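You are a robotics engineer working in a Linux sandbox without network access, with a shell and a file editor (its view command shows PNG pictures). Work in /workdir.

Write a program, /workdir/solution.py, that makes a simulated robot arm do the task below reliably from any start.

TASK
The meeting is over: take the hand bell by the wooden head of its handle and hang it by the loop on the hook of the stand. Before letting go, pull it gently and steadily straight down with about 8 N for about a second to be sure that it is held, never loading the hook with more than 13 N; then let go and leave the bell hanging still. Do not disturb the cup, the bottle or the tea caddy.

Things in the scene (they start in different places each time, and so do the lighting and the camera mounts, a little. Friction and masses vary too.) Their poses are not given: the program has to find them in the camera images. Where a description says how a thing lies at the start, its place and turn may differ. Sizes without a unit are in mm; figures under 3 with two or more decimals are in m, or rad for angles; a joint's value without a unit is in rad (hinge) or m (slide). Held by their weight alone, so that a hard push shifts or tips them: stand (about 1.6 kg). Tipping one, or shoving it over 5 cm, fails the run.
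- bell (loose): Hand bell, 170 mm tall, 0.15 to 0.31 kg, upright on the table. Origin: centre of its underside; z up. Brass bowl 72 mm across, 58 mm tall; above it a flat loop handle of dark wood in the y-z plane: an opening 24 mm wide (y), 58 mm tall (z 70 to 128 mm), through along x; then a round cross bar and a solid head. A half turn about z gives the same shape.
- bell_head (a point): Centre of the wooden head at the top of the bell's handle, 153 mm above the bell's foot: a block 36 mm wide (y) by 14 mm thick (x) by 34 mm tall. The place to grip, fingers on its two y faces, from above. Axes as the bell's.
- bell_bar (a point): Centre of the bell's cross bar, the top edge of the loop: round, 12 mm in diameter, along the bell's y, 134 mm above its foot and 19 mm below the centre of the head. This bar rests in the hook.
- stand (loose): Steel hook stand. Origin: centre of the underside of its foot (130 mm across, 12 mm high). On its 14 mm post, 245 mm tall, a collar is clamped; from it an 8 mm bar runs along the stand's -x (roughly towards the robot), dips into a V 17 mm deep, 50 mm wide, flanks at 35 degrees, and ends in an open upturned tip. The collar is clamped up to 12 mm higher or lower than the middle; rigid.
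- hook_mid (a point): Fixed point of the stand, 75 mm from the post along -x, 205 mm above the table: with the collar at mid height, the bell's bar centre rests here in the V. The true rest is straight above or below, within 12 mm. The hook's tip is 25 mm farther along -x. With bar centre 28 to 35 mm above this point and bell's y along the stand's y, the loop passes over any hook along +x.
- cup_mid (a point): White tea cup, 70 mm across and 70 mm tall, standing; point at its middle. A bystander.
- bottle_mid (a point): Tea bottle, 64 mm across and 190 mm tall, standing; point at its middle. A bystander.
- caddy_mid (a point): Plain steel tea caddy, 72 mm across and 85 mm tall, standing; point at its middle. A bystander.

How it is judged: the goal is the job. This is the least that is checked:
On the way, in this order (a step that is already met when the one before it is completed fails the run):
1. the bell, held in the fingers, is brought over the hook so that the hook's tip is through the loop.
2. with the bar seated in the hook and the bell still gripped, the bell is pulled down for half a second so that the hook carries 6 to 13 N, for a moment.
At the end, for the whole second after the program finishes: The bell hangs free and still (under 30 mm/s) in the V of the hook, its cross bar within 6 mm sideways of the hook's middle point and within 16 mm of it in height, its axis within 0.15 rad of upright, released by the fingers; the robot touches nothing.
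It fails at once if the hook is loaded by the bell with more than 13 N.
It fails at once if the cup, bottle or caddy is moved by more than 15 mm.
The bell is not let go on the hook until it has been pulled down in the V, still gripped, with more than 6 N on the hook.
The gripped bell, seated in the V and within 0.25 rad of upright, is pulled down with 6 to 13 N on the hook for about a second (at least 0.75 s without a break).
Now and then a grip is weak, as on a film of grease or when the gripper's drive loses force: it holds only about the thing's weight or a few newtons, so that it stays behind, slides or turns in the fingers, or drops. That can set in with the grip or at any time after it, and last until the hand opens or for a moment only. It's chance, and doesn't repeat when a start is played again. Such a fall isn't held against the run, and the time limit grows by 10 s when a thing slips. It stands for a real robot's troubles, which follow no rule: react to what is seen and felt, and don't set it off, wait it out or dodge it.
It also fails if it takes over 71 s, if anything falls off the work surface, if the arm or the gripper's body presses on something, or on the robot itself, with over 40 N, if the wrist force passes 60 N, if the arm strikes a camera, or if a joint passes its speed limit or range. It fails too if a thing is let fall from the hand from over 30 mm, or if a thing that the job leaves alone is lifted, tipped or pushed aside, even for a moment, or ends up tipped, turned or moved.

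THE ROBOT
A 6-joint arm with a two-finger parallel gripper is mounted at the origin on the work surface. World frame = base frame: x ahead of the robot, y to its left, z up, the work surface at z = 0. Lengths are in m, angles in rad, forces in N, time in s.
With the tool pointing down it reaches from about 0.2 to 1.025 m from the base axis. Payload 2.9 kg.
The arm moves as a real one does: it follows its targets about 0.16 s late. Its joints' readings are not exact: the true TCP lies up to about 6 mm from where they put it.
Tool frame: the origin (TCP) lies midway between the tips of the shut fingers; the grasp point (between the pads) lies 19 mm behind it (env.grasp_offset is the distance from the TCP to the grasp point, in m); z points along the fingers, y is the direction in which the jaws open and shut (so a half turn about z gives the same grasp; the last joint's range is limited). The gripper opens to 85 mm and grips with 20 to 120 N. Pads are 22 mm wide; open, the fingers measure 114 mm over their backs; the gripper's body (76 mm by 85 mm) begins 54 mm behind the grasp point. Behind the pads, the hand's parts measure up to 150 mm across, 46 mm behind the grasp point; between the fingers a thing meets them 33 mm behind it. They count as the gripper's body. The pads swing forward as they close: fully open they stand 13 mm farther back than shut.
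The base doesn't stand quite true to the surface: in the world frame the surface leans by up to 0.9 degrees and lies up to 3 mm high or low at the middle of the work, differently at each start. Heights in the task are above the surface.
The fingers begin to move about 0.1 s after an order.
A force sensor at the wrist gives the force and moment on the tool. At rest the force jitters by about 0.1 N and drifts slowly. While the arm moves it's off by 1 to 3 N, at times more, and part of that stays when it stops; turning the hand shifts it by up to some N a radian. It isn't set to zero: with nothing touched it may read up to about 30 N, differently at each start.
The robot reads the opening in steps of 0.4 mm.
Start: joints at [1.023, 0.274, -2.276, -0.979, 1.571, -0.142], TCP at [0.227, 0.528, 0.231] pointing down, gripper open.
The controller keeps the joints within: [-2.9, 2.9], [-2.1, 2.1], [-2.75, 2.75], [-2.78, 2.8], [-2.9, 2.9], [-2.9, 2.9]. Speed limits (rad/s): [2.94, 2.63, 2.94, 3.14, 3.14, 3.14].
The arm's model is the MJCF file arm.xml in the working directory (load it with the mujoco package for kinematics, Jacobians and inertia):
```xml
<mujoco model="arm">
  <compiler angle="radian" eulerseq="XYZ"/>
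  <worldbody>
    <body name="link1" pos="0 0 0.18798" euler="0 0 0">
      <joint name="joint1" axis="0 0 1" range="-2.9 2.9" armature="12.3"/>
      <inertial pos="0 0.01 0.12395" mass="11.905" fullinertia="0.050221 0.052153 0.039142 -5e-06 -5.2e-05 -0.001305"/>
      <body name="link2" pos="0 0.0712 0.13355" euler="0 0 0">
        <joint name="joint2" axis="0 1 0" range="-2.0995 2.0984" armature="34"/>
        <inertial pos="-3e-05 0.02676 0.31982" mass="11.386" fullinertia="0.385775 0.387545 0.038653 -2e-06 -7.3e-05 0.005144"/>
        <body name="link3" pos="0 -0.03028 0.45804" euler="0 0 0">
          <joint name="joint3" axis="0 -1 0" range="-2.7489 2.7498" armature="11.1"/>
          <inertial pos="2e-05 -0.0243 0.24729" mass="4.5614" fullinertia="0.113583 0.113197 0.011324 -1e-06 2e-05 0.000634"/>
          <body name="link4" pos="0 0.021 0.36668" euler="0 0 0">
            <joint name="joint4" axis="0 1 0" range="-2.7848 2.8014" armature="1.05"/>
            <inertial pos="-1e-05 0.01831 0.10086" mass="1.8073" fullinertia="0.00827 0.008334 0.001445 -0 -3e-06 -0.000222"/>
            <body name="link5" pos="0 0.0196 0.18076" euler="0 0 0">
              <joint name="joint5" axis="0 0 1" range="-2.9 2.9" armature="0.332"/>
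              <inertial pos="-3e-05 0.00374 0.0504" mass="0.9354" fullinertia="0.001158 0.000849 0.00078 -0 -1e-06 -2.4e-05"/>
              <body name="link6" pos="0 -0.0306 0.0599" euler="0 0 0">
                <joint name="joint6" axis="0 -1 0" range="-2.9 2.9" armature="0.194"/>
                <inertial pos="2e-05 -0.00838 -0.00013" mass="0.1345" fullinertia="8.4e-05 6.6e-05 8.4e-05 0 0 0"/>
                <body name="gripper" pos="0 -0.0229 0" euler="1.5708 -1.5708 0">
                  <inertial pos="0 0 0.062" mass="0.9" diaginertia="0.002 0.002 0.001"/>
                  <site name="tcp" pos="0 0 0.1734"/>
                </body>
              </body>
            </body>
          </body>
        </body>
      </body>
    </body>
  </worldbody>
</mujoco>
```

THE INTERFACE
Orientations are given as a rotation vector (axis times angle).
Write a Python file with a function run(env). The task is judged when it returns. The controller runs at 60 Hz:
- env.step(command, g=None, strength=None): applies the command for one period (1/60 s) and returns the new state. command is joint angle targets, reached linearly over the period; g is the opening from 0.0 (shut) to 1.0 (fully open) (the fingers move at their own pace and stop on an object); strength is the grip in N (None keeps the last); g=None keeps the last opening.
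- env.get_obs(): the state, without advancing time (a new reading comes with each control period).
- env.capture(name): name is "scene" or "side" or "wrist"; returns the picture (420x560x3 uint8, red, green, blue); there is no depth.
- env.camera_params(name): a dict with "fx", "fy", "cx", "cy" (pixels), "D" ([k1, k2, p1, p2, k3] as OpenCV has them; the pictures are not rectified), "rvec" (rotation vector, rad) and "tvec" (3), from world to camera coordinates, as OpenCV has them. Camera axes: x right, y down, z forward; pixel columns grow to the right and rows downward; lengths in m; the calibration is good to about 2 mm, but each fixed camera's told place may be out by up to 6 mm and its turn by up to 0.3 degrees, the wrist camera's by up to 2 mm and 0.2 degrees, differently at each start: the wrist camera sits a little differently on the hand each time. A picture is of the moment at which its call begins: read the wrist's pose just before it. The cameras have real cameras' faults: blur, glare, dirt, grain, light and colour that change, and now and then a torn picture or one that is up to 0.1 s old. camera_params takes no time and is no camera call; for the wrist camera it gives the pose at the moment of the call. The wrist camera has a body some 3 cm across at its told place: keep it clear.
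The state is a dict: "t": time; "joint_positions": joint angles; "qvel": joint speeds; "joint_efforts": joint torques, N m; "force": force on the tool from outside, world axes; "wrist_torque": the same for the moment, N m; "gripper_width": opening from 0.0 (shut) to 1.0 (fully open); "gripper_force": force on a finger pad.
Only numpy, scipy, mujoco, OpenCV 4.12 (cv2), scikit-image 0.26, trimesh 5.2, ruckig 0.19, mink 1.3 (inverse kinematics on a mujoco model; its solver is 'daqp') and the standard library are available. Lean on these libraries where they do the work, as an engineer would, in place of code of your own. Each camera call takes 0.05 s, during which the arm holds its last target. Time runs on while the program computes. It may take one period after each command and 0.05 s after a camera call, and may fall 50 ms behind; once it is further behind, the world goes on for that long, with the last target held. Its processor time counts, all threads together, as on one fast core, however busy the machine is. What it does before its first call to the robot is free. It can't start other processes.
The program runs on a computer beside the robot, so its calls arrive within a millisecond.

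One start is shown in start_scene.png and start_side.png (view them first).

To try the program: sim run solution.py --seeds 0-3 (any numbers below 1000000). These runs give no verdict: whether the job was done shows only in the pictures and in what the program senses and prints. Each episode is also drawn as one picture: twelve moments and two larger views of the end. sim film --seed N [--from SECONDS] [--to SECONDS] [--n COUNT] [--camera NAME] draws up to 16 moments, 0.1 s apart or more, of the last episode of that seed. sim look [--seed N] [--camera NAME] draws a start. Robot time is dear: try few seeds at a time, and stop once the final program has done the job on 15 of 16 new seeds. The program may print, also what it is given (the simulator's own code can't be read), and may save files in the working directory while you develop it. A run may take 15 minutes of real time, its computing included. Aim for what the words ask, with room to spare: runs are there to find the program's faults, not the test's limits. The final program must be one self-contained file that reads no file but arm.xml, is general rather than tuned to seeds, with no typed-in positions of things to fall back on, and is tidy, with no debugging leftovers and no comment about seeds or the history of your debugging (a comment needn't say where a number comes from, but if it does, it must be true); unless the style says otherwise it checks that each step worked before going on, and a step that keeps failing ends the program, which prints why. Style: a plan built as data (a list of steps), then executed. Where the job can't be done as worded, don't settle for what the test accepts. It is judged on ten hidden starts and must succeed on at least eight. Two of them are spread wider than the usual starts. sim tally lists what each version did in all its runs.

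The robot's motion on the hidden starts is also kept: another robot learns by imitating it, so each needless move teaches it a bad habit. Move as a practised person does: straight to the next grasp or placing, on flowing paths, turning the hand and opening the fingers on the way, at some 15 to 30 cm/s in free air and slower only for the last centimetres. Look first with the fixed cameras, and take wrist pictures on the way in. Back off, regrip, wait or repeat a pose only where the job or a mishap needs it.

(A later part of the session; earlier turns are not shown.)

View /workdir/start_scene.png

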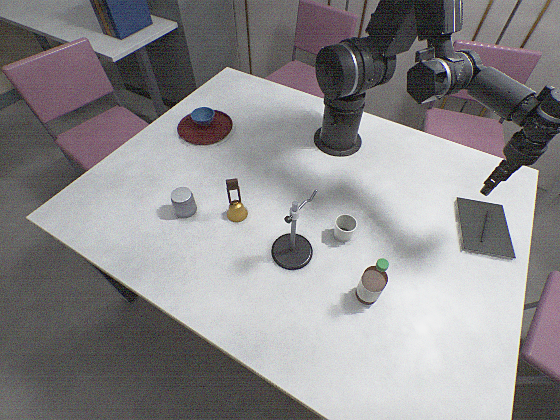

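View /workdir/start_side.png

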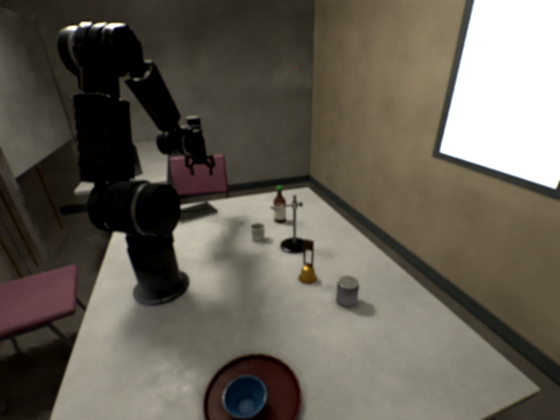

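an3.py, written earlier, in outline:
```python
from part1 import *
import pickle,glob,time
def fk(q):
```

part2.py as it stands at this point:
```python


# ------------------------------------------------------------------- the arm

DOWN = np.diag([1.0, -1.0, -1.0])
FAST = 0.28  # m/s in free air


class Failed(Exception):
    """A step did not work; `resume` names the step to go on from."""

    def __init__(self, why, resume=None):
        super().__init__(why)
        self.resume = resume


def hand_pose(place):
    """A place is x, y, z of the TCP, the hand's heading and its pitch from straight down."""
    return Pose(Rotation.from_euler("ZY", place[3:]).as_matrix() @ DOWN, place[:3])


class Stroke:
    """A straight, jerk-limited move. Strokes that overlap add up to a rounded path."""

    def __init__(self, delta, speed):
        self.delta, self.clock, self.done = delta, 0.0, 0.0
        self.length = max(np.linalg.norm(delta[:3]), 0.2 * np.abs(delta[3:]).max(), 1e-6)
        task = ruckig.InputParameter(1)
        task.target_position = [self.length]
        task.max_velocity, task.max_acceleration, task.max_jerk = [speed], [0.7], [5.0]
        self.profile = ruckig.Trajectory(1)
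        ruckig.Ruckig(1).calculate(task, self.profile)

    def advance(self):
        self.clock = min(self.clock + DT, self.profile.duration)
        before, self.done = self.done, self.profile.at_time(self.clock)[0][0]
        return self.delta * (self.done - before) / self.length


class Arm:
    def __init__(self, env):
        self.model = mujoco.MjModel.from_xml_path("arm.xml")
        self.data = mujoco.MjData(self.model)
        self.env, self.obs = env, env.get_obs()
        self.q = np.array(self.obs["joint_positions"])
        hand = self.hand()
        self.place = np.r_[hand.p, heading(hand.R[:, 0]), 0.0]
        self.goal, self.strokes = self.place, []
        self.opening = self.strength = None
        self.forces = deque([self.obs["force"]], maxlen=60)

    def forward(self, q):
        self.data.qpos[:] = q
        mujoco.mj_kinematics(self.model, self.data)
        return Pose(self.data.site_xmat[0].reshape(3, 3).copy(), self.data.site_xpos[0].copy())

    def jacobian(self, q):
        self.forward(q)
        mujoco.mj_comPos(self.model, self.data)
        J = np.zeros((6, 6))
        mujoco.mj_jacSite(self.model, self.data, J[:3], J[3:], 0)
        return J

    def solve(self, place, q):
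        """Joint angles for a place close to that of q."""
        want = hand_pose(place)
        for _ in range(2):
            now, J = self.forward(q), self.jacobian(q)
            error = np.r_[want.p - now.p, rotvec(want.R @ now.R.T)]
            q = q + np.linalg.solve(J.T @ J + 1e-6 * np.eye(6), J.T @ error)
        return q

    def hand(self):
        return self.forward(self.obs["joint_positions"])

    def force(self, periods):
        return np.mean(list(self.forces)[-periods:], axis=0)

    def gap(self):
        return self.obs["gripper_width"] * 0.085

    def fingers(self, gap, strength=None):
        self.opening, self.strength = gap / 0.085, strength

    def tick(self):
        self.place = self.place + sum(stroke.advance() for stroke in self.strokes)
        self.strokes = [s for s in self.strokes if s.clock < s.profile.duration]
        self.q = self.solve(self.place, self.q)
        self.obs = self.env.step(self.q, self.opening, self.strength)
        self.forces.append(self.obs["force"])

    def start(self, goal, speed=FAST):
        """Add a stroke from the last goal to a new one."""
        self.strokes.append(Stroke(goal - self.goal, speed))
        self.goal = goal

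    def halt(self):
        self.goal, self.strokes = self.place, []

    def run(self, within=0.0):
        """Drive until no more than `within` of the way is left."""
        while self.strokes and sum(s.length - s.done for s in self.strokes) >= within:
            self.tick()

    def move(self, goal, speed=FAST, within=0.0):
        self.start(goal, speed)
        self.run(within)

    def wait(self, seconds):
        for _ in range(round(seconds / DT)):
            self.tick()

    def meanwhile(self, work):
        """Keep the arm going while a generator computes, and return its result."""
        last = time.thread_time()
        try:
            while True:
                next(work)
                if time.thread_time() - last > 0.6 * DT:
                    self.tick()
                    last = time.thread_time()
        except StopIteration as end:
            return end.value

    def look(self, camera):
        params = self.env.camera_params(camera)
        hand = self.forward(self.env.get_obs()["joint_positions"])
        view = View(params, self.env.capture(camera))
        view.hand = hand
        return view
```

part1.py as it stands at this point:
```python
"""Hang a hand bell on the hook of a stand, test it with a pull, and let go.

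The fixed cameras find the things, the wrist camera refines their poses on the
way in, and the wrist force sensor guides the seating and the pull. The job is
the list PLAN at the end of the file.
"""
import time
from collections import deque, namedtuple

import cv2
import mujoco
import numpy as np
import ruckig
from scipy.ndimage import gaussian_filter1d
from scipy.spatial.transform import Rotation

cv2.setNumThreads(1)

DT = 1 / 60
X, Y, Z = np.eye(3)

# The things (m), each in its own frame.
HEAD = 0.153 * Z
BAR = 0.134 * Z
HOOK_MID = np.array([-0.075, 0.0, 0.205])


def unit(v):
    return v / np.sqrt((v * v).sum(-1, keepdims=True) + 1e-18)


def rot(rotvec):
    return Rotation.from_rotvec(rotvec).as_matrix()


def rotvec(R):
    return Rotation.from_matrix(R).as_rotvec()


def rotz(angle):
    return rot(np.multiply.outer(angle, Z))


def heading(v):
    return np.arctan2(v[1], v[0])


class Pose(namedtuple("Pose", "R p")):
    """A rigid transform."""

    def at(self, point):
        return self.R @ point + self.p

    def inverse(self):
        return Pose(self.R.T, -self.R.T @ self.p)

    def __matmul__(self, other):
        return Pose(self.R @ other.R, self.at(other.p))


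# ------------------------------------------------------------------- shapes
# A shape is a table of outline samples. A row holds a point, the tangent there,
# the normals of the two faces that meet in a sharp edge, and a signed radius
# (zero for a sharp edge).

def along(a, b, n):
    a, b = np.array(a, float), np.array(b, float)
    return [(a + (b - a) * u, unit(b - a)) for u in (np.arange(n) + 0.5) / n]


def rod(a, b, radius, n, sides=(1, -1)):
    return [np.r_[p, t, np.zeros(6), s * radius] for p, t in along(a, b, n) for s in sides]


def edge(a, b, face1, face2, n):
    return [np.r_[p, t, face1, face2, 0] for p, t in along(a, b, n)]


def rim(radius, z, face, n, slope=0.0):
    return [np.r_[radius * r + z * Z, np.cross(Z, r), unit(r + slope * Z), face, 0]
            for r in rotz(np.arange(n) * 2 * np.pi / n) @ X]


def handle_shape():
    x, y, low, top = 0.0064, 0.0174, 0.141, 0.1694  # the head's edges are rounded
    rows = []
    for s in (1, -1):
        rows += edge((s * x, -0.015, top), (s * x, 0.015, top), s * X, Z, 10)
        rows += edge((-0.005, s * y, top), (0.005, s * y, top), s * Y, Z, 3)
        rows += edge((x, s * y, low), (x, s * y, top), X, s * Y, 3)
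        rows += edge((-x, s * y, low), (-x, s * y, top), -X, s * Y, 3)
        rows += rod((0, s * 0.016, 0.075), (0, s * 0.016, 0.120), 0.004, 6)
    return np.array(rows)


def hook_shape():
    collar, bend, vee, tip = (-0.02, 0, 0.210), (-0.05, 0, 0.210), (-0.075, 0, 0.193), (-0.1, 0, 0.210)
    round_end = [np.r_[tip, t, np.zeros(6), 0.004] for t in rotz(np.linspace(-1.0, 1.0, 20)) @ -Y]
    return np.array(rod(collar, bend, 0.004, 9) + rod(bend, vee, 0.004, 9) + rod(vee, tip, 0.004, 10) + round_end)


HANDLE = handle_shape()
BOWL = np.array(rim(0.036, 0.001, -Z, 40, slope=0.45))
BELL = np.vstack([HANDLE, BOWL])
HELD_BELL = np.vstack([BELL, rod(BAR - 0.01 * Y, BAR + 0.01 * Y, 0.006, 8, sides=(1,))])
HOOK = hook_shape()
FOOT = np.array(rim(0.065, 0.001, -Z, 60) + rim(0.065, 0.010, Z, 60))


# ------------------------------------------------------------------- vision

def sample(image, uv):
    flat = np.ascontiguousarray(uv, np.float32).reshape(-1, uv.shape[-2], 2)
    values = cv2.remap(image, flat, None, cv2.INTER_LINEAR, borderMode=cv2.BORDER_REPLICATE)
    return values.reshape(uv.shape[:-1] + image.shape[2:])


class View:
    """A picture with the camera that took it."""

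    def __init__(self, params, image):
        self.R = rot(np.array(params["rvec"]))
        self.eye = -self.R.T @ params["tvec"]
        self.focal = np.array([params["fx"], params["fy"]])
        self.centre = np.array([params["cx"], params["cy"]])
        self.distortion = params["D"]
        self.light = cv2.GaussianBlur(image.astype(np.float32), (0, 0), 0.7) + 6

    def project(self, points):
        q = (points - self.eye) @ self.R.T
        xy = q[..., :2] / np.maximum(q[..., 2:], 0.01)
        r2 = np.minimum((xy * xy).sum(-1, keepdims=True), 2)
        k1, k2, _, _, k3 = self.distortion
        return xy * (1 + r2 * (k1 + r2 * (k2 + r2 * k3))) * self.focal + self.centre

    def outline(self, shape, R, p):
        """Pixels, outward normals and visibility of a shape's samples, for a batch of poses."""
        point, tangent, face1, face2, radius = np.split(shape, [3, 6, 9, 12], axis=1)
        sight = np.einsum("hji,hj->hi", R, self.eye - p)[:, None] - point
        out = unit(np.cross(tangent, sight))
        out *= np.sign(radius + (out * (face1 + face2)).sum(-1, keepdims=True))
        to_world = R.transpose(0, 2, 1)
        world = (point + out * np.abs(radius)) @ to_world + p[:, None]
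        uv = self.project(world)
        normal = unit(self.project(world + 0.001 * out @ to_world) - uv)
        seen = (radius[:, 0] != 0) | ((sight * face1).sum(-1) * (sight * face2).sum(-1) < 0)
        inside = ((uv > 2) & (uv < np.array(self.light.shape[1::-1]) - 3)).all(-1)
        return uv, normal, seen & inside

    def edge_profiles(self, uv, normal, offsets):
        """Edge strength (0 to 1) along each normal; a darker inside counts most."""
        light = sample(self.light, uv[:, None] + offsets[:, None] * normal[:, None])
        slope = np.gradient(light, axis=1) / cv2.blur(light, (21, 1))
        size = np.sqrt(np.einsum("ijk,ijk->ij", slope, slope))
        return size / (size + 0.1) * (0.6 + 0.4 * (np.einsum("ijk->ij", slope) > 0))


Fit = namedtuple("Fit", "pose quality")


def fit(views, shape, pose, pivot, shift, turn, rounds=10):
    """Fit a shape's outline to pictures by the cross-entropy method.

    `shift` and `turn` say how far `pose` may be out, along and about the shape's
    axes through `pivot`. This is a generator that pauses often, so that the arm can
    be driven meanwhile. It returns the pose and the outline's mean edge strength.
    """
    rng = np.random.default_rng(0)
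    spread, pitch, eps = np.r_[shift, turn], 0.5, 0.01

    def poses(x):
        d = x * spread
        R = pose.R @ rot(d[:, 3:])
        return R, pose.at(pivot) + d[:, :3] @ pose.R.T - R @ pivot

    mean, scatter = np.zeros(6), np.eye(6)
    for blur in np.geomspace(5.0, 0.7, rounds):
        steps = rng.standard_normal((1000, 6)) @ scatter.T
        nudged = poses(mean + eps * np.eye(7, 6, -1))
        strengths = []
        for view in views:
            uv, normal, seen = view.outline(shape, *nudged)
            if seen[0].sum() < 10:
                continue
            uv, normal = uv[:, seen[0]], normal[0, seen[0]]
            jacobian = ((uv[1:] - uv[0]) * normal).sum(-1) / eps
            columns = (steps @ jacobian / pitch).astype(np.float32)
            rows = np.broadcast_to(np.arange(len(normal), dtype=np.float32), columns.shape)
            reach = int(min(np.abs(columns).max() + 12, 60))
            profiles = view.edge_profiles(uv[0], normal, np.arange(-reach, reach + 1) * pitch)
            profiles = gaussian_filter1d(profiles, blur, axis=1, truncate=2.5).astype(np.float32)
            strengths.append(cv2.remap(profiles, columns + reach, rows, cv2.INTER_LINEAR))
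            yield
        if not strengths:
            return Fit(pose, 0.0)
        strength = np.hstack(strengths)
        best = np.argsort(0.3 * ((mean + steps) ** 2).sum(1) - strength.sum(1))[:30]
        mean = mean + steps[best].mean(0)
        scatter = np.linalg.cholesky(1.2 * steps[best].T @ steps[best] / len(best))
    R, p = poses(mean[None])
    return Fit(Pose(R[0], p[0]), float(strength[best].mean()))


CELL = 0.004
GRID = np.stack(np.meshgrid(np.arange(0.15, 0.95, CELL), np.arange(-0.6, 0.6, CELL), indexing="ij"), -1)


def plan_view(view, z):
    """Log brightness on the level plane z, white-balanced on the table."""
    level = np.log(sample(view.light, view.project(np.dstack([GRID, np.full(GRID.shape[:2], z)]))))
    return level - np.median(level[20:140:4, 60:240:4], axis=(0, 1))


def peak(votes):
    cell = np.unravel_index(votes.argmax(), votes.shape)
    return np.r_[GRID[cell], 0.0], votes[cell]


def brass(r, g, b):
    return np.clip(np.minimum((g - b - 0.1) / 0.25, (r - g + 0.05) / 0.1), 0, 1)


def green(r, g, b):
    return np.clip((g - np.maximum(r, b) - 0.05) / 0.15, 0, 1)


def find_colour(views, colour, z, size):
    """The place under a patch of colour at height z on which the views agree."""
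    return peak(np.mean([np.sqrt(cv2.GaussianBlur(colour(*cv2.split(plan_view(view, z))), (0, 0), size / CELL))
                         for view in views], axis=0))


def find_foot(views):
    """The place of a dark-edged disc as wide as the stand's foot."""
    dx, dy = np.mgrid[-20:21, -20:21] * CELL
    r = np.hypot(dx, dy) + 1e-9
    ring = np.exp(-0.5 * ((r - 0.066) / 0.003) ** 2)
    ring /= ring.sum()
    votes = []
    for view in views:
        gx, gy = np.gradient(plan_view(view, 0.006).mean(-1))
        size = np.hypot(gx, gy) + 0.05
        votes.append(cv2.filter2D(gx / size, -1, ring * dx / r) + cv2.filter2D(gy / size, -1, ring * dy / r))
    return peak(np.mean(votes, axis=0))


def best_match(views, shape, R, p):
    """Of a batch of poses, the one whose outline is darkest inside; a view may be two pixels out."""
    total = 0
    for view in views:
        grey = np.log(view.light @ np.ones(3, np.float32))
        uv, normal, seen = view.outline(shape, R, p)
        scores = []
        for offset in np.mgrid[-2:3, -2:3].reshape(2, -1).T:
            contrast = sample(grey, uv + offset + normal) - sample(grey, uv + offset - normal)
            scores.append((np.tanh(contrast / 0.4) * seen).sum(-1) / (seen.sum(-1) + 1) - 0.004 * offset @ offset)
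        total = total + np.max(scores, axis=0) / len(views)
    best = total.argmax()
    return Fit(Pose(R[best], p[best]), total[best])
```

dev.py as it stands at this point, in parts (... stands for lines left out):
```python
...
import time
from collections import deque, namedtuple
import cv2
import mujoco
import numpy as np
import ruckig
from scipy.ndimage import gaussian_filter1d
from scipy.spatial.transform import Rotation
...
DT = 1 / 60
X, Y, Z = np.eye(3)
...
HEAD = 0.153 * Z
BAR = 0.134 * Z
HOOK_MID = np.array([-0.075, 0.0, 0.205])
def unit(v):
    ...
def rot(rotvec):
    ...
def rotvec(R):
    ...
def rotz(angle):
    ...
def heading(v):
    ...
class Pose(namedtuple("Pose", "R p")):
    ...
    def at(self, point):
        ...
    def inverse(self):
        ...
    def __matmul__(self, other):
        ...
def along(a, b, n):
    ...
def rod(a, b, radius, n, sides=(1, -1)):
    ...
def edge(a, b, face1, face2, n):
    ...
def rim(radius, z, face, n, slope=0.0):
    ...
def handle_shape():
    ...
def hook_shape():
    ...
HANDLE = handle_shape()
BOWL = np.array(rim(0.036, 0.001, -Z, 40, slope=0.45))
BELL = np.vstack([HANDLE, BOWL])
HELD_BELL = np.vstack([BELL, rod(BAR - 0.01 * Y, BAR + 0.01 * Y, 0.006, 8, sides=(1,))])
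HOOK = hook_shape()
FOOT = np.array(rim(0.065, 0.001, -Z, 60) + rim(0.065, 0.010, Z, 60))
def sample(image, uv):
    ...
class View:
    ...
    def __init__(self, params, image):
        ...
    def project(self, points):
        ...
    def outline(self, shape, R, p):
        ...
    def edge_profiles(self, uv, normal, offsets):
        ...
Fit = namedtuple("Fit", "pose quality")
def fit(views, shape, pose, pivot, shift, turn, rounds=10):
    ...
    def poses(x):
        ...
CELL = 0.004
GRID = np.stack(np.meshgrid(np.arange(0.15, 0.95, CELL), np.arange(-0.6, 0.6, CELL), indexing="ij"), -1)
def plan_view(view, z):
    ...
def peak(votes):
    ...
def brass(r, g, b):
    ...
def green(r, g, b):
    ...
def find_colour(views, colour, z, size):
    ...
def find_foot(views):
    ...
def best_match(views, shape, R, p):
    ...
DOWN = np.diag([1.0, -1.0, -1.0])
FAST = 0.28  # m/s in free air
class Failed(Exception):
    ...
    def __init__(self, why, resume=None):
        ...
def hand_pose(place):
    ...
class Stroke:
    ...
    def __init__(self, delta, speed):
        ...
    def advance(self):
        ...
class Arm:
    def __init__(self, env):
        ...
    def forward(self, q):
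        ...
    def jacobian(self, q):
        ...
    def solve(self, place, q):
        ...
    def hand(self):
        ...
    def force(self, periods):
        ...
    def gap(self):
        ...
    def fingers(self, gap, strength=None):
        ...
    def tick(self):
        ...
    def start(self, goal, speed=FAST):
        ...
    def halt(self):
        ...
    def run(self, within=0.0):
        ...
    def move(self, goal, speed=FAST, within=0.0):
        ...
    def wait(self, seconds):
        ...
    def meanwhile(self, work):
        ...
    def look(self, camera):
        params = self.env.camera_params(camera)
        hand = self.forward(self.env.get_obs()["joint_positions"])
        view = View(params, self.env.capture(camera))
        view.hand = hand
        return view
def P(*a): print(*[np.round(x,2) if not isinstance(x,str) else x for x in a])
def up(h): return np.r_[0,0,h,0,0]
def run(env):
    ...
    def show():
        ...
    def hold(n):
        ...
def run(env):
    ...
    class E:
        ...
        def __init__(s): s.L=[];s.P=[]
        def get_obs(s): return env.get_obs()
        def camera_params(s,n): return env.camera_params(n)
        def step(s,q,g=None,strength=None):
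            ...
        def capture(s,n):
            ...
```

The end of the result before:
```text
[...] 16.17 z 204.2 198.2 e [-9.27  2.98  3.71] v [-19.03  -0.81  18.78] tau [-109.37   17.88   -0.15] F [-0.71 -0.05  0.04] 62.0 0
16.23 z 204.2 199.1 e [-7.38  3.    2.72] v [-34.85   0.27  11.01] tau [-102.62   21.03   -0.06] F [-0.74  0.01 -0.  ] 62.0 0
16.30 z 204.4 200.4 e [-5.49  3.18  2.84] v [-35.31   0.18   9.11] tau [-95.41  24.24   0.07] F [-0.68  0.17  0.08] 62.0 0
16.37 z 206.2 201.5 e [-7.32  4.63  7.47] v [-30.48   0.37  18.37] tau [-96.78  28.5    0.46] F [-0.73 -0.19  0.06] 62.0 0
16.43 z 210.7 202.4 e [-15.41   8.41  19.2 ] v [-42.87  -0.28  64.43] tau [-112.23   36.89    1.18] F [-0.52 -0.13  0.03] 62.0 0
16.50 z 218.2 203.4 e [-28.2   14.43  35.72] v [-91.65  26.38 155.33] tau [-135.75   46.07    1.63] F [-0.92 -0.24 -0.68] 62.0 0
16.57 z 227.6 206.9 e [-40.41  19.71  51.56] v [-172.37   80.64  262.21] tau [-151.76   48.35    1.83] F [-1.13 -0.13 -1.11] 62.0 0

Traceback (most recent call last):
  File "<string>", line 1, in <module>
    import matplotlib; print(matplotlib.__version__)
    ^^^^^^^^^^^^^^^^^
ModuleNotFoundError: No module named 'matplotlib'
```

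```bash
cd /workdir; cat > an6.py <<'E'
from an3 import *
from scipy.signal import lfilter
np.set_printoptions(precision=2)
for fn in sorted(glob.glob('data/r_*')):
    L,P=pickle.load(open(fn,'rb'))
    t=np.array([o['t'] for _,o in L]);T=np.arange(t[0],t[-1],DT)
    g=lambda k:np.array([np.interp(T,t,[o[k][j] for _,o in L]) for j in range(6)]).T
    q,v,tau=g('joint_positions'),g('qvel'),g('joint_efforts');r=np.array([c for c,_ in L])[np.searchsorted(t,T+1e-4)-1];a=np.gradient(v,DT,axis=0)
    idn=[];G=[]
    for i in range(len(T)):
        D.qpos[:]=q[i];D.qvel[:]=v[i];D.qacc[:]=a[i];mujoco.mj_inverse(m,D);idn.append(D.qfrc_inverse.copy());G.append(D.qfrc_bias.copy())
    res=tau-idn;G=np.array(G)
    for j in range(6):
        k=abs(v[:,j])>.01;c=np.linalg.lstsq(np.c_[np.sign(v[k,j]),v[k,j],np.ones(k.sum())],res[k,j])[0]
        best=[];w=(T<4.6)
        for d in range(8):
          for tc in(.001,.02,.04,.06,.1):
            al=1-np.exp(-DT/tc);rr=np.r_[[0]*d,r[:,j]-r[0,j]][:len(T)];rr=lfilter([al],[1,al-1],rr)+r[0,j];e=rr-q[:,j]
            A=np.c_[e,np.cumsum(e)*DT,v[:,j],q[:,j],np.ones(len(T)),np.gradient(rr,DT)][w];x,rs=np.linalg.lstsq(A,(tau-G)[w,j])[:2];best.append((np.std(A@x-(tau-G)[w,j]),d,tc,x))
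        print(j+1,c,min(best,key=lambda b:b[0]))
E
python an6.py; python - <<'E'
import pickle,numpy as np
np.set_printoptions(precision=2,suppress=True)
L,P=pickle.load(open('/workdir/data/r_86313.pkl','rb'))
for q,o in [l for l in L if 6.9<l[1]['t']<10.6][::6]: print(round(o['t'],2),(q-o['joint_positions'])[[0,2,4,5]]*1e3,o['qvel'][[0,2,4,5]]*1e3,o['joint_efforts'][[0,2,4,5]])
E
```

```text
1 [15.85 15.59 -0.13] (np.float64(1.7875969954318498), 3, 0.001, array([  260.68, 14216.69,  -188.52, -1537.45,  1566.96,   125.46]))
2 [47.61 46.77  0.39] (np.float64(7.715880789164679), 0, 0.1, array([5966.87,  604.53, -447.82,   15.35,  -26.25,  123.54]))
3 [17.28 16.57  0.58] (np.float64(2.7366368061587902), 0, 0.1, array([2918.15, -228.82, -179.5 ,   50.89,  110.69,   23.27]))
4 [ 6.51  2.74 -0.06] (np.float64(1.1316682214092817), 2, 0.1, array([1517.22,  -94.69,  -54.47,    6.08,    1.19,    8.63]))
5 [0. 0. 0.] (np.float64(0.008319307459042169), 7, 0.1, array([ 20946.59,   3479.  ,      0.61,  20980.82, -32956.53,  16890.89]))
6 [1.85 0.85 0.  ] (np.float64(0.14796116791863376), 3, 0.1, array([478.58, 950.38,  -5.52, -17.46,  -2.74,  -0.99]))
1 [16.01 14.94 -0.21] (np.float64(2.082642094979334), 3, 0.001, array([ 599.19, 7620.24, -184.5 , -817.5 ,  829.44,  113.75]))
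2 [47.44 47.76 -0.4 ] (np.float64(8.397098236386453), 0, 0.1, array([6573.5 , 1569.61, -457.08,  -37.07,  -17.2 ,   76.78]))
3 [17.45 16.6   0.46] (np.float64(2.9074627559418653), 0, 0.1, array([2820.34,  183.3 , -163.62,   27.26,   55.96,   12.66]))
4 [ 6.5   2.69 -0.06] (np.float64(1.096523920711371), 2, 0.1, array([1444.38,    1.49,  -54.74,    3.86,   -0.86,   12.12]))
5 [ 0.04  0.   -0.04] (np.float64(0.005836359964320783), 7, 0.04, array([ 41909.76,   2886.76,      0.35,  41948.45, -65892.33,  13822.57]))
6 [1.86 0.85 0.  ] (np.float64(0.11265579260360487), 4, 0.1, array([535.74, 846.31,   0.3 ,  -3.49,  -0.67,   1.01]))
6.92 [-1.43 18.77 -0.01  0.96] [  0.61 112.42   0.76  15.  ] [ 5.01 37.03 -0.04  1.77]
7.02 [-5.62 19.93  0.   -3.38] [ -0.14 110.97  -0.28  -0.62] [-10.59  42.1   -0.03   1.42]
7.12 [-9.12 20.09 -0.01 -7.42] [-21.56 127.2   -0.7    0.61] [-21.52  41.75  -0.04   0.06]
7.27 [ -7.44  14.57   0.01 -10.35] [-40.94  92.17   1.24 -64.43] [-16.58  36.32  -0.04  -2.15]
7.37 [-7.2  18.09 -0.02 -8.53] [-42.76  97.69  -1.42 -40.51] [-17.32  43.4   -0.05  -1.91]
7.47 [-6.67 19.56 -0.01 -7.67] [-44.04 122.65  -0.28 -46.13] [-16.89  42.94  -0.06  -1.88]
7.62 [-4.29 13.51  0.   -5.23] [-32.83 106.43  -0.49 -31.44] [-14.65  34.61  -0.05  -1.85]
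7.72 [-5.4  18.1  -0.01 -5.97] [-28.7   87.75   0.11 -34.75] [-17.33  42.39  -0.06  -1.89]
7.82 [-8.03 26.77 -0.03 -7.42] [-40.76 133.97  -0.61 -42.71] [-19.28  48.46  -0.06  -1.91]
7.92 [-9.22 28.83  0.   -7.45] [-56.68 189.92   0.6  -48.43] [-18.8   45.72  -0.05  -1.89]
8.02 [-8.76 26.53 -0.01 -6.8 ] [-60.89 190.83   0.71 -44.63] [-16.95  39.55  -0.06  -1.88]
8.12 [-8.3  25.97 -0.02 -6.44] [-56.29 170.95  -0.5  -43.32] [-16.61  40.33  -0.07  -1.88]
8.22 [-8.08 26.75 -0.01 -6.11] [-54.58 169.17   0.85 -40.55] [-16.84  42.57  -0.07  -1.88]
8.32 [-7.86 27.12 -0.01 -5.84] [-52.44 175.47  -0.37 -39.21] [-16.99  42.78  -0.06  -1.88]
8.42 [-6.3  20.68 -0.04 -4.59] [-49.07 171.38  -0.43 -33.93] [-16.07  39.35  -0.07  -1.86]
8.52 [-2.74  3.9  -0.   -2.21] [-32.91 103.5   -0.03 -22.1 ] [-13.7   28.05  -0.07  -1.84]
8.62 [-0.64 -5.72 -0.01 -0.79] [-10.25  -3.2   -0.91  -8.34] [-14.14  26.09  -0.06  -1.84]
8.72 [ -0.17 -10.68  -0.01  -0.22] [-1.41 -0.13  0.31 -2.47] [-15.78   6.75  -0.08  -1.85]
8.82 [ -0.17 -12.65  -0.02  -0.08] [ -0.05 -46.91  -0.67  -0.68] [-15.91  -4.77  -0.08  -1.85]
8.92 [-0.17 -6.66 -0.   -0.02] [ -0.09 -67.99  -0.65  -0.  ] [-16.06   5.04  -0.08  -1.84]
9.02 [-0.15 -1.78 -0.01  0.  ] [ -0.16 -25.32  -0.04   0.37] [-16.31   8.59  -0.08  -1.85]
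9.12 [-0.2  -0.88  0.01  0.03] [-0.44 -0.49  0.29  0.65] [-16.61   4.81  -0.08  -1.86]
9.27 [-0.18 -0.87 -0.01 -0.01] [-0.16  0.57  0.76  0.77] [-17.08   2.75  -0.08  -1.85]
9.37 [-0.15 -1.17  0.01  0.03] [ 0.26 -0.28  0.13 -0.74] [-17.38   1.04  -0.09  -1.85]
9.47 [-0.2  -1.5  -0.03  0.  ] [ 1.33 -7.32  0.51  0.48] [-17.7   -0.13  -0.09  -1.86]
9.57 [-0.14 -0.6   0.01 -0.03] [  1.09 -13.06  -0.48   0.36] [-18.01   3.84  -0.09  -1.85]
9.67 [-0.15 -0.21 -0.01  0.04] [-1.27 -2.84  0.03  0.19] [-18.33   3.8   -0.1   -1.85]
9.77 [-0.18 -0.47 -0.    0.02] [ 0.26 -0.74 -0.33 -0.08] [-18.65   2.89  -0.09  -1.84]
9.87 [-0.12 -0.58  0.03 -0.02] [-0.44 -3.94 -0.49  0.19] [-18.96   2.83  -0.1   -1.85]
9.97 [-0.19 -0.55  0.   -0.01] [ 0.11 -4.02 -0.16 -0.18] [-19.27   3.    -0.1   -1.84]
10.07 [-0.18 -0.58 -0.03 -0.  ] [-0.52 -3.77 -0.55  1.14] [-19.59   2.97  -0.1   -1.83]
10.17 [-0.19 -0.59 -0.01  0.03] [ 0.03 -3.21 -0.27 -0.05] [-19.91   2.9   -0.11  -1.84]
10.27 [-0.18 -0.52 -0.05  0.03] [ 0.49 -3.72  0.32 -0.01] [-20.22   2.87  -0.11  -1.85]
10.37 [-0.01 -0.54 -0.03 -0.04] [-6.1  -3.57  0.17  0.32] [-17.16   2.87  -0.12  -1.84]
10.47 [ 0.53 -0.57 -0.01 -0.  ] [-3.69 -3.8   0.27 -0.08] [-15.64   2.83  -0.11  -1.83]
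10.57 [ 0.61 -0.56  0.01 -0.  ] [-0.62 -3.56 -0.14 -0.09] [-15.39   2.77  -0.11  -1.85]
```

```bash
cd /workdir; python - <<'E'
s=open('part2.py').read()
s=s.replace('''FAST = 0.28  # m/s in free air
''','''FAST = 0.28  # m/s in free air
FULL_GAP = 0.085
# How far each joint's target must lead it to overcome the joint's friction (rad).
FRICTION_LEAD = np.array([4.5, 5.3, 4.4, 3.6, 3.5, 4.0]) * 1e-3
''').replace('* 0.085','* FULL_GAP').replace('/ 0.085','/ FULL_GAP')
s=s.replace('''    """A place is x, y, z of the TCP, the hand's heading and its pitch from straight down."""
    return Pose(Rotation.from_euler("ZY", place[3:]).as_matrix() @ DOWN, place[:3])
''','''    """A place is x, y, z of the TCP and the hand's heading, pitch and roll from straight down."""
    return Pose(Rotation.from_euler("ZYX", place[3:]).as_matrix() @ DOWN, place[:3])


def place_of(hand):
    """The place of a hand pose, with the heading that needs the least turn of the last joint."""
    yaw, pitch, roll = Rotation.from_matrix(hand.R @ DOWN).as_euler("ZYX")
    yaw -= 2 * np.pi * np.round((yaw - heading(hand.p)) / (2 * np.pi))
    return np.r_[hand.p, yaw, pitch, roll]


def shifted(place, offset):
    return place + np.r_[offset, 0, 0, 0]
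''')
s=s.replace('''        hand = self.hand()
        self.place = np.r_[hand.p, heading(hand.R[:, 0]), 0.0]
        self.goal, self.strokes = self.place, []
        self.opening = self.strength = None
''','''        self.direction = np.zeros(6)
        self.place = self.goal = place_of(self.hand())
        self.strokes = []
        self.opening, self.strength, self.full_strength = 1.0, 20.0, 20.0
        self.holding = False
''')
a=s.index('    def fingers');b=s.index('    def start')
s=s[:a]+'''    def fingers(self, gap):
        """Move the fingers with their lightest grip."""
        self.opening, self.strength, self.full_strength = gap / FULL_GAP, 20.0, 20.0
        self.holding = False

    def tick(self):
        """One control period."""
        self.place = self.place + sum(stroke.advance() for stroke in self.strokes)
        self.strokes = [s for s in self.strokes if s.clock < s.profile.duration]
        before, self.q = self.q, self.solve(self.place, self.q)
        self.direction = np.clip(self.direction + (self.q - before) / 1e-4, -1, 1)
        self.strength = min(self.strength + 100 * DT, self.full_strength)
        self.obs = self.env.step(self.q + FRICTION_LEAD * self.direction, self.opening, self.strength)
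        self.forces.append(self.obs["force"])
        if self.holding and self.gap() < 0.025:
            self.fingers(OPEN_GAP)
            raise Failed("the bell slipped out of the fingers", "find again")

'''+s[b:]
s=s.replace('''        self.goal, self.strokes = self.place, []

    def run''','''        self.goal, self.strokes = self.place, []

    def nudge(self, place):
        """Step to a place very close by."""
        self.place = self.goal = place
        self.tick()

    def run''')
s=s.replace('''        params = self.env.camera_params(camera)
        hand = self.forward(self.env.get_obs()["joint_positions"])
        view = View(params, self.env.capture(camera))
        view.hand = hand
        return view
''','''        self.obs = self.env.get_obs()
        return View(self.env.camera_params(camera), self.env.capture(camera), self.hand())
''')
open('part2.py','w').write(s)
s=open('part1.py').read()
s=s.replace('''with the camera that took it."""

    def __init__(self, params, image):
''','''with the camera that took it and the hand's pose at that moment."""

    def __init__(self, params, image, hand=None):
        self.hand = hand
''')
s=s.replace('''0.205])
''','''0.205])
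HOOK_TIP = np.array([-0.1, 0.0, 0.210])

OPEN_GAP = 0.062  # m between the pads, before and after the grip
GRIP = 60.0  # N
PULL = 8.7  # N on the hook
PULL_TIME = 1.1  # s
''',1)
open('part1.py','w').write(s)
E
cat > part3.py <<'E'


# ------------------------------------------------------------------- the job

class Job:
    """What is known so far. `stand` is raised or lowered by as much as its collar is."""

    def __init__(self, env):
        self.arm = Arm(env)
        self.bell = self.stand = self.foot = self.bottle = None
        self.held = None  # the bell's pose in the hand
        self.hanging = False  # the bell was found on the hook

    def place_for(self, bell):
        """The hand's place that gives the held bell this pose; a slight tilt is left as it is."""
        place = place_of(bell @ self.held.inverse())
        if np.abs(place[4:]).max() < 0.05:
            place[4:] = 0
        place[:3] = bell.at(BAR) - hand_pose(place).R @ self.held.at(BAR)
        return place

    def hung(self, back=0.0, up=0.0):
        """The bell's pose on the hook, or short of it and above it."""
        return Pose(self.stand.R, self.stand.at(HOOK_MID - BAR - back * X + up * Z))

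    def hook_points(self):
        return np.linspace(self.stand.at(HOOK_TIP * Z), self.stand.at(HOOK_TIP), 6)


def path_distance(a, b, points):
    """Level distances from the lines a-b (a batch of them) to points."""
    a, b, points = a[..., None, :2], b[..., None, :2], points[:, :2]
    u = ((points - a) * (b - a)).sum(-1, keepdims=True) / (((b - a) ** 2).sum(-1, keepdims=True) + 1e-12)
    return np.linalg.norm(a + np.clip(u, 0, 1) * (b - a) - points, axis=-1)


def detour(job, a, b):
    """Corners (none or one) of the shortest carry from a to b round hook, post, bottle and base."""
    points = np.vstack([job.hook_points(), job.foot, job.bottle, np.zeros(3)])
    margins = np.r_[np.full(6, 0.06), 0.1, 0.11, 0.28]
    margins = np.minimum(margins, 0.9 * np.minimum(path_distance(a, a, points), path_distance(b, b, points)))
    if (path_distance(a, b, points) > margins).all():
        return []
    corners = GRID[::6, ::6].reshape(-1, 2)
    room = np.minimum(path_distance(a, corners, points), path_distance(corners, b, points)) - margins
    first, second = np.linalg.norm(corners - a[:2], axis=1), np.linalg.norm(corners - b[:2], axis=1)
    best = np.argmin(first + second - 50 * np.minimum(room.min(1), 0))
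    return [np.r_[corners[best], (a + (b - a) * first[best] / (first + second)[best])[2:]]]


def carry_to(job, place, within):
    for corner in detour(job, job.arm.goal, place):
        job.arm.move(corner, within=0.06)
    job.arm.move(place, within=within)


def find_bell(views):
    spot, votes = find_colour(views, brass, 0.025, 0.015)
    yaws = np.radians(np.arange(0, 180, 5))
    found = best_match(views, HANDLE, rotz(yaws), np.tile(spot, (len(yaws), 1)))
    P('find',spot,votes,found.quality)#D
    if votes < 0.35 or found.quality < 0.25:
        raise Failed("no upright bell is to be seen")
    return found.pose


def see_in_hand(job, view):
    """Measure the bell in the fingers; if it has slid or turned there, it needs a new grip."""
    arm = job.arm
    found = arm.meanwhile(fit([view], HELD_BELL, view.hand @ job.held, HEAD, [0.002, 0.002, 0.006], [0.015, 0.05, 0.05]))
    before, job.held = job.held, view.hand.inverse() @ found.pose
    slide = np.linalg.norm(job.held.at(HEAD) - before.at(HEAD))
    tilt = np.linalg.norm(job.held.R[:, 2] - before.R[:, 2])
    P(arm.obs['t'],'held',job.held.at(BAR)*1e3,slide*1e3,tilt,found.quality,arm.gap()*1e3)#D
    if found.quality < 0.35 or slide > 0.008 or tilt > 0.12:
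        raise Failed("the bell has moved in the fingers", "set down")


def survey(job):
    """Find the stand, the bottle and the bell with the fixed cameras."""
    views = [job.arm.look("scene"), job.arm.look("side")]
    job.foot, foot_votes = find_foot(views)
    job.bottle, bottle_votes = find_colour(views, green, 0.183, 0.008)
    turns, heights = (a.ravel() for a in np.meshgrid(np.linspace(-1.3, 1.3, 66), np.linspace(-0.012, 0.012, 5)))
    job.stand, quality = best_match(views, HOOK_BAR[::3], rotz(heading(job.foot) + turns), job.foot + np.outer(heights, Z))
    P('survey',job.foot,foot_votes,bottle_votes,quality,job.stand.at(HOOK_MID)*1e3)#D
    if foot_votes < 0.35 or bottle_votes < 0.35 or quality < 0.1:
        raise Failed("the stand, its hook or the bottle is not to be seen")
    job.bell = find_bell(views)


def choose_grip(job):
    """The bell's pose in the hand that takes least turning, to the bell and on to the hook."""
    def cost(held):
        place = place_of(job.bell @ held.inverse())
        turning = abs(place[3] - job.arm.goal[3]) + abs(place[3] - heading(job.stand.R[:, 0]))
        return turning + 100 * max(abs(place[3] - heading(place)) - 2.5, 0)

    return min((Pose(DOWN @ rotz(flip), 0.137 * Z) for flip in (0.0, np.pi)), key=cost)


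def reach(job):
    """Go over the bell and down round its head, aiming with the wrist camera on the way."""
    arm = job.arm
    job.held = choose_grip(job)
    if job.held.R[1, 1] > 0:  # name the bell's axes so that its y is the hand's, as on the hook
        half_turn = Pose(rotz(np.pi), np.zeros(3))
        job.held, job.bell = job.held @ half_turn, job.bell @ half_turn
    arm.fingers(OPEN_GAP)
    grasp = job.place_for(job.bell)
    passes_stand = path_distance(arm.goal, grasp, job.hook_points()).min() < 0.1
    height = max(0.105, 0.285 - grasp[2]) if passes_stand else 0.105
    if passes_stand:
        arm.start(shifted(arm.goal, (grasp[2] + height - arm.goal[2]) * Z), 0.1)
    arm.move(shifted(grasp, height * Z), within=0.045)
    arm.start(shifted(grasp, 0.045 * Z), 0.11)
    fits = []
    for left in (0.045, 0.028, 0.012):
        arm.run(left)
        view = arm.look("wrist")
        fits.append(arm.meanwhile(fit([view], BELL, job.bell, HEAD, [0.007, 0.007, 0.004], [0.015, 0.015, 0.18])))
        P(arm.obs['t'],'bell',(view.hand.p-grasp[:3])*1e3,(fits[-1].pose.at(HEAD)-job.bell.at(HEAD))*1e3,rotvec(job.bell.R.T@fits[-1].pose.R),fits[-1].quality)#D
    good = [f.pose for f in fits if f.quality > max(0.35, max(g.quality for g in fits) - 0.1)]
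    if not good:
        raise Failed("the wrist camera does not find the bell", "find again")
    R = job.bell.R @ rot(np.median([rotvec(job.bell.R.T @ pose.R) for pose in good], axis=0))
    job.bell = Pose(R, np.median([pose.at(HEAD) for pose in good], axis=0) - R @ HEAD)
    grasp = job.place_for(job.bell)
    arm.start(shifted(grasp, 0.045 * Z))
    arm.move(grasp, 0.1)


def grip(job):
    arm = job.arm
    arm.fingers(0.0)
    for _ in range(60):
        arm.tick()
        if arm.obs["gripper_force"] > 12:
            break
    arm.wait(0.05)
    P(arm.obs['t'],'grip',arm.gap()*1e3,arm.obs['gripper_force'],arm.force(1)-arm.forces[-20])#D
    if not 0.030 < arm.gap() < 0.044:
        arm.fingers(OPEN_GAP)
        raise Failed("the fingers did not close on the head", "find again")
    arm.holding, arm.full_strength = True, GRIP


def carry(job):
    """Lift the bell clear of cup and caddy, and bring it in front of the hook."""
    arm = job.arm
    arm.move(shifted(arm.goal, 0.118 * Z), within=0.04)
    carry_to(job, job.place_for(job.hung(0.12, 0.045 - job.stand.p[2])), within=0.025)


def sight_hook(job):
    """Measure the hook, and the bell in the hand, while closing in on the hook's tip."""
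    arm = job.arm
    arm.start(job.place_for(job.hung(0.05, 0.028)), 0.07)
    views, feet = [], []
    for left in (0.055, 0.035, 0.015):
        arm.run(left)
        view = arm.look("wrist")
        foot = arm.meanwhile(fit([view], FOOT, Pose(job.stand.R, job.foot), 0 * Z, [0.008, 0.008, 0.005], 0 * Z, rounds=6))
        P(arm.obs['t'],'foot',(foot.pose.p-job.foot)*1e3,foot.quality)#D
        if foot.quality > 0.45:
            views.append(view)
            feet.append(foot.pose.p)
    see_in_hand(job, view)
    if len(views) < 2:
        raise Failed("the wrist camera does not find the stand", "back off")
    # Lining the pictures up on the foot takes out the error of a late one.
    foot = np.median(feet, axis=0)
    for view, seen in zip(views, feet):
        sight = unit(seen - view.eye)
        view.eye = view.eye + np.cross(sight, np.cross(foot - seen, sight))
    guess = Pose(job.stand.R, foot + job.stand.p * Z)
    hook = arm.meanwhile(fit(views, HOOK, guess, HOOK_TIP * Z, [0.003, 0.003, 0.007], 0.06 * Z))
    P(arm.obs['t'],'hook',(hook.pose.at(HOOK_MID)-job.stand.at(HOOK_MID))*1e3,hook.quality)#D
    if hook.quality < 0.35:
        raise Failed("the wrist camera does not find the hook", "back off")
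    job.stand = hook.pose


def thread(job):
    """Pass the loop over the hook's tip, as far as the V."""
    arm = job.arm
    free = arm.force(15)
    arm.start(job.place_for(job.hung(0.05, 0.028)))
    arm.start(job.place_for(job.hung(SEAT_BACK, 0.026)), 0.08)
    while arm.way_left() > 0.008:
        arm.tick()
        if (free - arm.force(3)) @ job.stand.R[:, 0] > 3.0:
            raise Failed("the loop ran into the hook", "back off")


def seat(job):
    """Lower the bar into the V, the last millimetres slowly, until the hook is felt."""
    arm = job.arm
    job.free = arm.force(20)
    arm.start(job.place_for(job.hung(SEAT_BACK, 0.008)), 0.05)
    arm.start(shifted(arm.goal, -0.02 * Z), CREEP)
    slow = 0
    while arm.strokes:
        arm.tick()
        slow += len(arm.strokes) == 1
        if slow > 18:
            job.free = np.mean(list(arm.forces)[-14:-6], axis=0)
        if (arm.force(2) - job.free)[2] > (0.8 if slow > 18 else 2.5):
            P(arm.obs['t'],'contact',slow,job.stand.R.T@(arm.hand().p-job.place_for(job.hung())[:3])*1e3)#D
            return
    raise Failed("no hook is felt under the bar", "back off")


def load(job):
    """The hook's force on the bell, in the stand's axes."""
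    return job.stand.R.T @ (job.arm.force(2) - job.free)


def take_up(job, floor):
    """Sink until the hook carries about the pull, allowing for the way the arm has yet to go."""
    arm = job.arm
    recent = deque(maxlen=12)
    for _ in range(300):
        along_hook, _, carried = load(job)
        recent.append(carried)
        if carried > PULL - 1 or (len(recent) == recent.maxlen and min(recent) > 5.5):
            return
        z = arm.hand().p[2]
        if z < floor:
            raise Failed("the fingers slide on the head", "take off")
        step = np.clip(arm.place[2] - z + (PULL - carried) / STIFFNESS, 0, CREEP * DT)
        arm.nudge(shifted(arm.place, -step * Z))
    raise Failed("the pull does not build up", "take off")


def pull(job):
    """Hold the pull for a second. It is trimmed with the fourth joint, as the big joints move in jerks."""
    arm = job.arm
    arm.halt()
    floor = arm.hand().p[2] - 0.009
    take_up(job, floor)
    loads, trim = [], 0.0
    for _ in range(400):
        carried = load(job)[2]
        loads = loads + [carried] if carried > 6.8 else []
        if len(loads) * DT > PULL_TIME:
            print(f"pulled for {len(loads) * DT:.1f} s with {min(loads):.1f} to {max(loads):.1f} N on the hook")
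            P(arm.obs['t'],load(job),trim*1e3)#D
            return
        if carried < 5 or trim > 0.004:
            take_up(job, floor)
            trim = 0.0
        error = PULL - carried
        step = TRIM_GAIN * error * DT if abs(error) > 1.2 else 0.0
        trim += step
        arm.nudge(place_of(arm.forward(arm.q + step * np.eye(6)[3])))
    raise Failed("the pull does not hold steady", "take off")


def let_go(job):
    arm = job.arm
    arm.fingers(OPEN_GAP)
    for _ in range(60):
        arm.tick()
        if arm.gap() > 0.05:
            return arm.move(shifted(arm.goal, -0.07 * hand_pose(arm.goal).R[:, 2]), 0.18)
    raise Failed("the fingers do not open")


def watch(job):
    """Watch the bell for half a swing at a time until it hangs still in the V."""
    arm = job.arm
    arm.wait(0.15)
    pose, track = job.hung(), deque(maxlen=7)
    for _ in range(100):
        view = arm.look("wrist")
        found = arm.meanwhile(fit([view], BELL, pose, BAR, [0.002, 0.002, 0.002], [0.04, 0.04, 0.08], rounds=8))
        if found.quality < 0.35:
            continue
        pose = found.pose
        track.append(view.project(pose.p) - view.project(job.hung().p))
        swing = np.ptp(track, axis=0) / view.focal * np.linalg.norm(pose.p - view.eye)
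        if len(track) == track.maxlen and np.linalg.norm(swing) < 0.002:
            P(arm.obs['t'],'still',swing*1e3,(job.stand.inverse().at(pose.at(BAR))-HOOK_MID)*1e3,rotvec(job.stand.R.T@pose.R),found.quality)#D
            if np.linalg.norm((pose.at(BAR) - job.hung().at(BAR))[:2]) > 0.006:
                raise Failed("the bell hangs beside the V", "find again")
            return
    raise Failed("the bell is not seen hanging still")


def find_again(job):
    arm = job.arm
    arm.fingers(OPEN_GAP)
    arm.move(shifted(arm.goal, max(0.24 - arm.goal[2], 0) * Z))
    arm.wait(0.5)
    arm.look('wrist')#D
    job.bell = find_bell([arm.look("scene"), arm.look("side")])


SEAT_BACK=-0.0005;CREEP=0.004;STIFFNESS=13000;TRIM_GAIN=0.001
Step = namedtuple("Step", "name action then")
PLAN = [
    Step("survey", survey, "reach"),
    Step("reach", reach, "grip"),
    Step("grip", grip, "carry"),
    Step("carry", carry, "sight hook"),
    Step("sight hook", sight_hook, "thread"),
    Step("thread", thread, "seat"),
    Step("seat", seat, "pull"),
    Step("pull", pull, "let go"),
    Step("let go", let_go, "watch"),
    Step("watch", watch, None),
    # Only after a mishap:
    Step("find again", find_again, "reach"),
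]


def run(env):
    job = Job(env)
    steps = {step.name: step for step in PLAN}
    failures = dict.fromkeys(steps, 0)
    name = PLAN[0].name
    while name:
        try:
            name = steps[name].action(job) or steps[name].then
        except Failed as failure:
            job.arm.halt()
            failures[name] += 1
            print(f"{job.arm.obs['t']:.1f} s, {name}: {failure}")
            if failures[name] == 4:
                print(f"giving up: '{name}' keeps failing")
                return
            name = failure.resume or name
    print("the bell hangs still on the hook")
E
python - <<'E'
s=open('/workdir/part2.py').read()
s=s.replace('''    def run(self''','''    def way_left(self):
        return sum(stroke.length - stroke.done for stroke in self.strokes)

    def run(self''').replace("sum(s.length - s.done for s in self.strokes) >= within","self.way_left() >= within")
open('/workdir/part2.py','w').write(s)
s=open('/workdir/part1.py').read()
a=s.index('def hook_shape');b=s.index('HANDLE =')
s=s[:a]+'''def hook_shape():
    collar, bend, vee = (-0.02, 0, 0.210), (-0.05, 0, 0.210), (-0.075, 0, 0.193)
    return np.array(rod(collar, bend, 0.004, 9) + rod(bend, vee, 0.004, 9) + rod(vee, HOOK_TIP, 0.004, 10))


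'''+s[b:]
s=s.replace('HOOK = hook_shape()\n','''HOOK_BAR = hook_shape()
HOOK_END = [np.r_[HOOK_TIP, tangent, np.zeros(6), 0.004] for tangent in rotz(np.linspace(-1, 1, 20)) @ -Y]
HOOK = np.vstack([HOOK_BAR, HOOK_END])
''')
open('/workdir/part1.py','w').write(s)
E
echo 'def P(*a): print(*[np.round(x,2) if not isinstance(x,str) else x for x in a])' >> rec.py
cat > mk.sh <<'E'
cat part1.py part2.py part3.py rec.py $1 > dev.py; cat part1.py part2.py part3.py | grep -v '#D$' > solution.py
E
sh mk.sh; sim run dev.py --seeds 0-3
```

```text
seed 0: ran (18.42 s)
  peaks (forces smoothed over 0.04 s; joint_speed as a share of its limit): {'wrist_N': 8.55, 'joint_speed': 0.33}
  printed:
    survey [ 0.67 -0.    0.  ] 0.75 0.9 0.39 [600.52  24.23 217.  ]
    find [0.59 0.32 0.  ] 0.91 0.67
    2.08 bell [-13.95   6.26 104.61] [2.36 0.81 4.45] [-0.   -0.01 -0.15] 0.57
    2.28 bell [-2.63 -1.87 84.83] [2.47 1.27 6.3 ] [-0.   -0.01 -0.18] 0.59
    2.48 bell [ 0.76 -1.39 67.99] [2.44 1.34 6.92] [-0.   -0.01 -0.18] 0.61
    3.55 grip 38.4 19.87 [ 0.07 -0.09  3.19]
    4.3 s, carry: the bell slipped out of the fingers
    find [0.56 0.34 0.  ] 0.94 0.62
    5.47 bell [ 22.31 -12.25 103.24] [1.2  2.28 3.98] [-0.01 -0.01 -0.14] 0.57
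    5.6 bell [ 8.84 -6.38 82.99] [1.92 2.26 4.86] [-0.   -0.02 -0.15] 0.57
    5.77 bell [ 0.76 -0.93 68.15] [2.68 2.69 7.  ] [-0.   -0.01 -0.16] 0.58
    6.83 grip 38.4 19.93 [-0.07  0.72  2.43]
    9.13 foot [12.39  4.32  1.  ] 0.75
    9.47 foot [12.18  4.83  1.79] 0.76
    9.8 foot [11.83  4.86  1.96] 0.7
    9.87 held [-0.92  0.7  -2.74] 5.93 0.03 0.6 36.5
    9.92 hook [8.84 2.89 3.  ] 0.49
    12.42 contact 77 [-0.57 -2.36 -2.86]
    pulled for 1.1 s with 8.2 to 10.3 N on the hook
    13.75 [-3.5  -0.08  8.51] -0.07
    17.12 still [1.81 0.32] [ 0.32 -2.9  -1.26] [ 0.03 -0.    0.02] 0.61
    the bell hangs still on the hook
    tag 68339
seed 1: ran (18.22 s)
  peaks (forces smoothed over 0.04 s; joint_speed as a share of its limit): {'wrist_N': 11.1, 'joint_speed': 0.39}
  printed:
    survey [0.67 0.16 0.  ] 0.63 0.93 0.4 [594.13 134.55 199.  ]
    find [ 0.44 -0.22  0.  ] 0.93 0.87
    3.38 bell [ -6.61  14.75 103.72] [-4.11 -6.11 -1.14] [0.   0.   0.02] 0.56
    3.58 bell [-3.39  0.92 87.96] [-4.03 -5.48  1.03] [0.   0.01 0.04] 0.58
    3.78 bell [-1.92 -1.4  71.85] [-4.23 -5.49  0.59] [0.   0.   0.04] 0.62
    4.85 grip 37.64 19.73 [ 0.59 -0.34  5.31]
    5.5 s, carry: the bell slipped out of the fingers
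    find [ 0.43 -0.22  0.  ] 0.93 0.85
    6.92 bell [  6.57  -2.61 104.59] [-0.84 -5.03  1.26] [ 0.    0.01 -0.02] 0.59
    7.12 bell [ 0.29  3.52 84.27] [-1.09 -5.36 -0.18] [ 0.    0.   -0.01] 0.6
    7.32 bell [ 0.01  3.93 67.6 ] [-0.77 -5.09  1.09] [ 0.    0.   -0.01] 0.63
    8.38 grip 38.02 19.93 [ 0.36 -0.55  2.04]
    10.75 foot [ 0.76  4.22 -2.94] 0.77
    11.08 foot [ 0.28  4.01 -2.87] 0.76
    11.42 foot [ 0.06  3.94 -3.21] 0.73
    11.48 held [ 1.3  -0.79 -3.22] 6.5 0.02 0.61 36.12
    11.55 hook [ 1.86 -1.53  3.68] 0.53
    12.9 contact 8 [-1.24  3.94  1.61]
    pulled for 1.1 s with 7.9 to 10.4 N on the hook
    14.55 [1.45 0.82 9.18] -0.37
    16.92 still [1.92 0.37] [-1.15  4.53 -4.05] [-0.05 -0.   -0.01] 0.6
    the bell hangs still on the hook
    tag 77265
seed 2: ran (13.7 s)
  peaks (forces smoothed over 0.04 s; joint_speed as a share of its limit): {'wrist_N': 16.41, 'joint_speed': 0.47}
  printed:
    survey [0.66 0.05 0.  ] 0.74 0.9 0.46 [591.49  73.55 211.  ]
    find [ 0.46 -0.14  0.  ] 0.94 0.82
    3.1 bell [ -7.61  14.73 103.57] [ -3.36 -13.74   1.94] [-0.   -0.01 -0.02] 0.48
    3.3 bell [-2.74  0.23 88.32] [ -3.22 -14.14   1.7 ] [-0.   -0.01 -0.03] 0.52
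    3.5 bell [-1.78 -1.7  71.82] [ -3.34 -14.13   1.45] [-0.   -0.01 -0.03] 0.55
    4.58 grip 35.36 24.98 [-1.05  1.1   7.65]
    6.67 foot [ 2.14 -3.51 -0.4 ] 0.75
    7.0 foot [ 1.84 -3.52 -0.48] 0.75
    7.33 foot [ 1.49 -3.46 -0.78] 0.69
    7.4 held [2.   0.8  2.87] 2.15 0.0 0.53 34.98
    7.45 hook [-2.21 -6.51 -0.87] 0.49
    8.78 contact 7 [-0.9  -2.08  1.9 ]
    pulled for 1.1 s with 8.3 to 13.4 N on the hook
    10.37 [-1.34 -0.85 10.23] -3.09
    12.4 still [1.56 0.27] [ 0.48 -2.01  0.58] [ 0.02 -0.01 -0.  ] 0.55
    the bell hangs still on the hook
    tag 86313
seed 3: ran (13.4 s)
  peaks (forces smoothed over 0.04 s; joint_speed as a share of its limit): {'wrist_N': 10.57, 'joint_speed': 0.3}
  printed:
    survey [ 0.65 -0.09  0.  ] 0.55 0.95 0.55 [579.6  -97.44 193.  ]
    find [0.45 0.26 0.  ] 0.93 0.75
    1.82 bell [-11.04   9.89 103.2 ] [-6.43  0.63  2.25] [-0.   -0.02  0.07] 0.55
    2.02 bell [-0.47 -0.66 86.56] [-7.51  0.76  0.01] [-0.01 -0.02  0.09] 0.65
    2.22 bell [-0.97 -2.38 67.7 ] [-7.08  0.76  1.27] [-0.   -0.02  0.09] 0.67
    3.28 grip 37.26 19.75 [ 0.   -0.56  2.89]
    5.83 foot [ 6.87  5.63 -1.72] 0.75
    6.18 foot [ 6.63  5.77 -1.7 ] 0.76
    6.52 foot [ 6.23  5.68 -1.4 ] 0.73
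    6.58 held [2.15 0.41 0.26] 3.28 0.02 0.64 34.98
    6.63 hook [0.43 9.68 2.65] 0.55
    7.97 contact 7 [-1.36  2.93  2.03]
    pulled for 1.1 s with 8.0 to 12.8 N on the hook
    9.53 [-1.03  0.56  9.89] -2.65
    12.1 still [1.95 0.25] [-0.72  3.26 -1.61] [-0.03 -0.03 -0.01] 0.64
    the bell hangs still on the hook
    tag 08551
seed 0 drawn, picture: /workdir/pics/film_23_0.png
seed 1 drawn, picture: /workdir/pics/film_23_1.png
seed 2 drawn, picture: /workdir/pics/film_23_2.png
seed 3 drawn, picture: /workdir/pics/film_23_3.png
4 run
```

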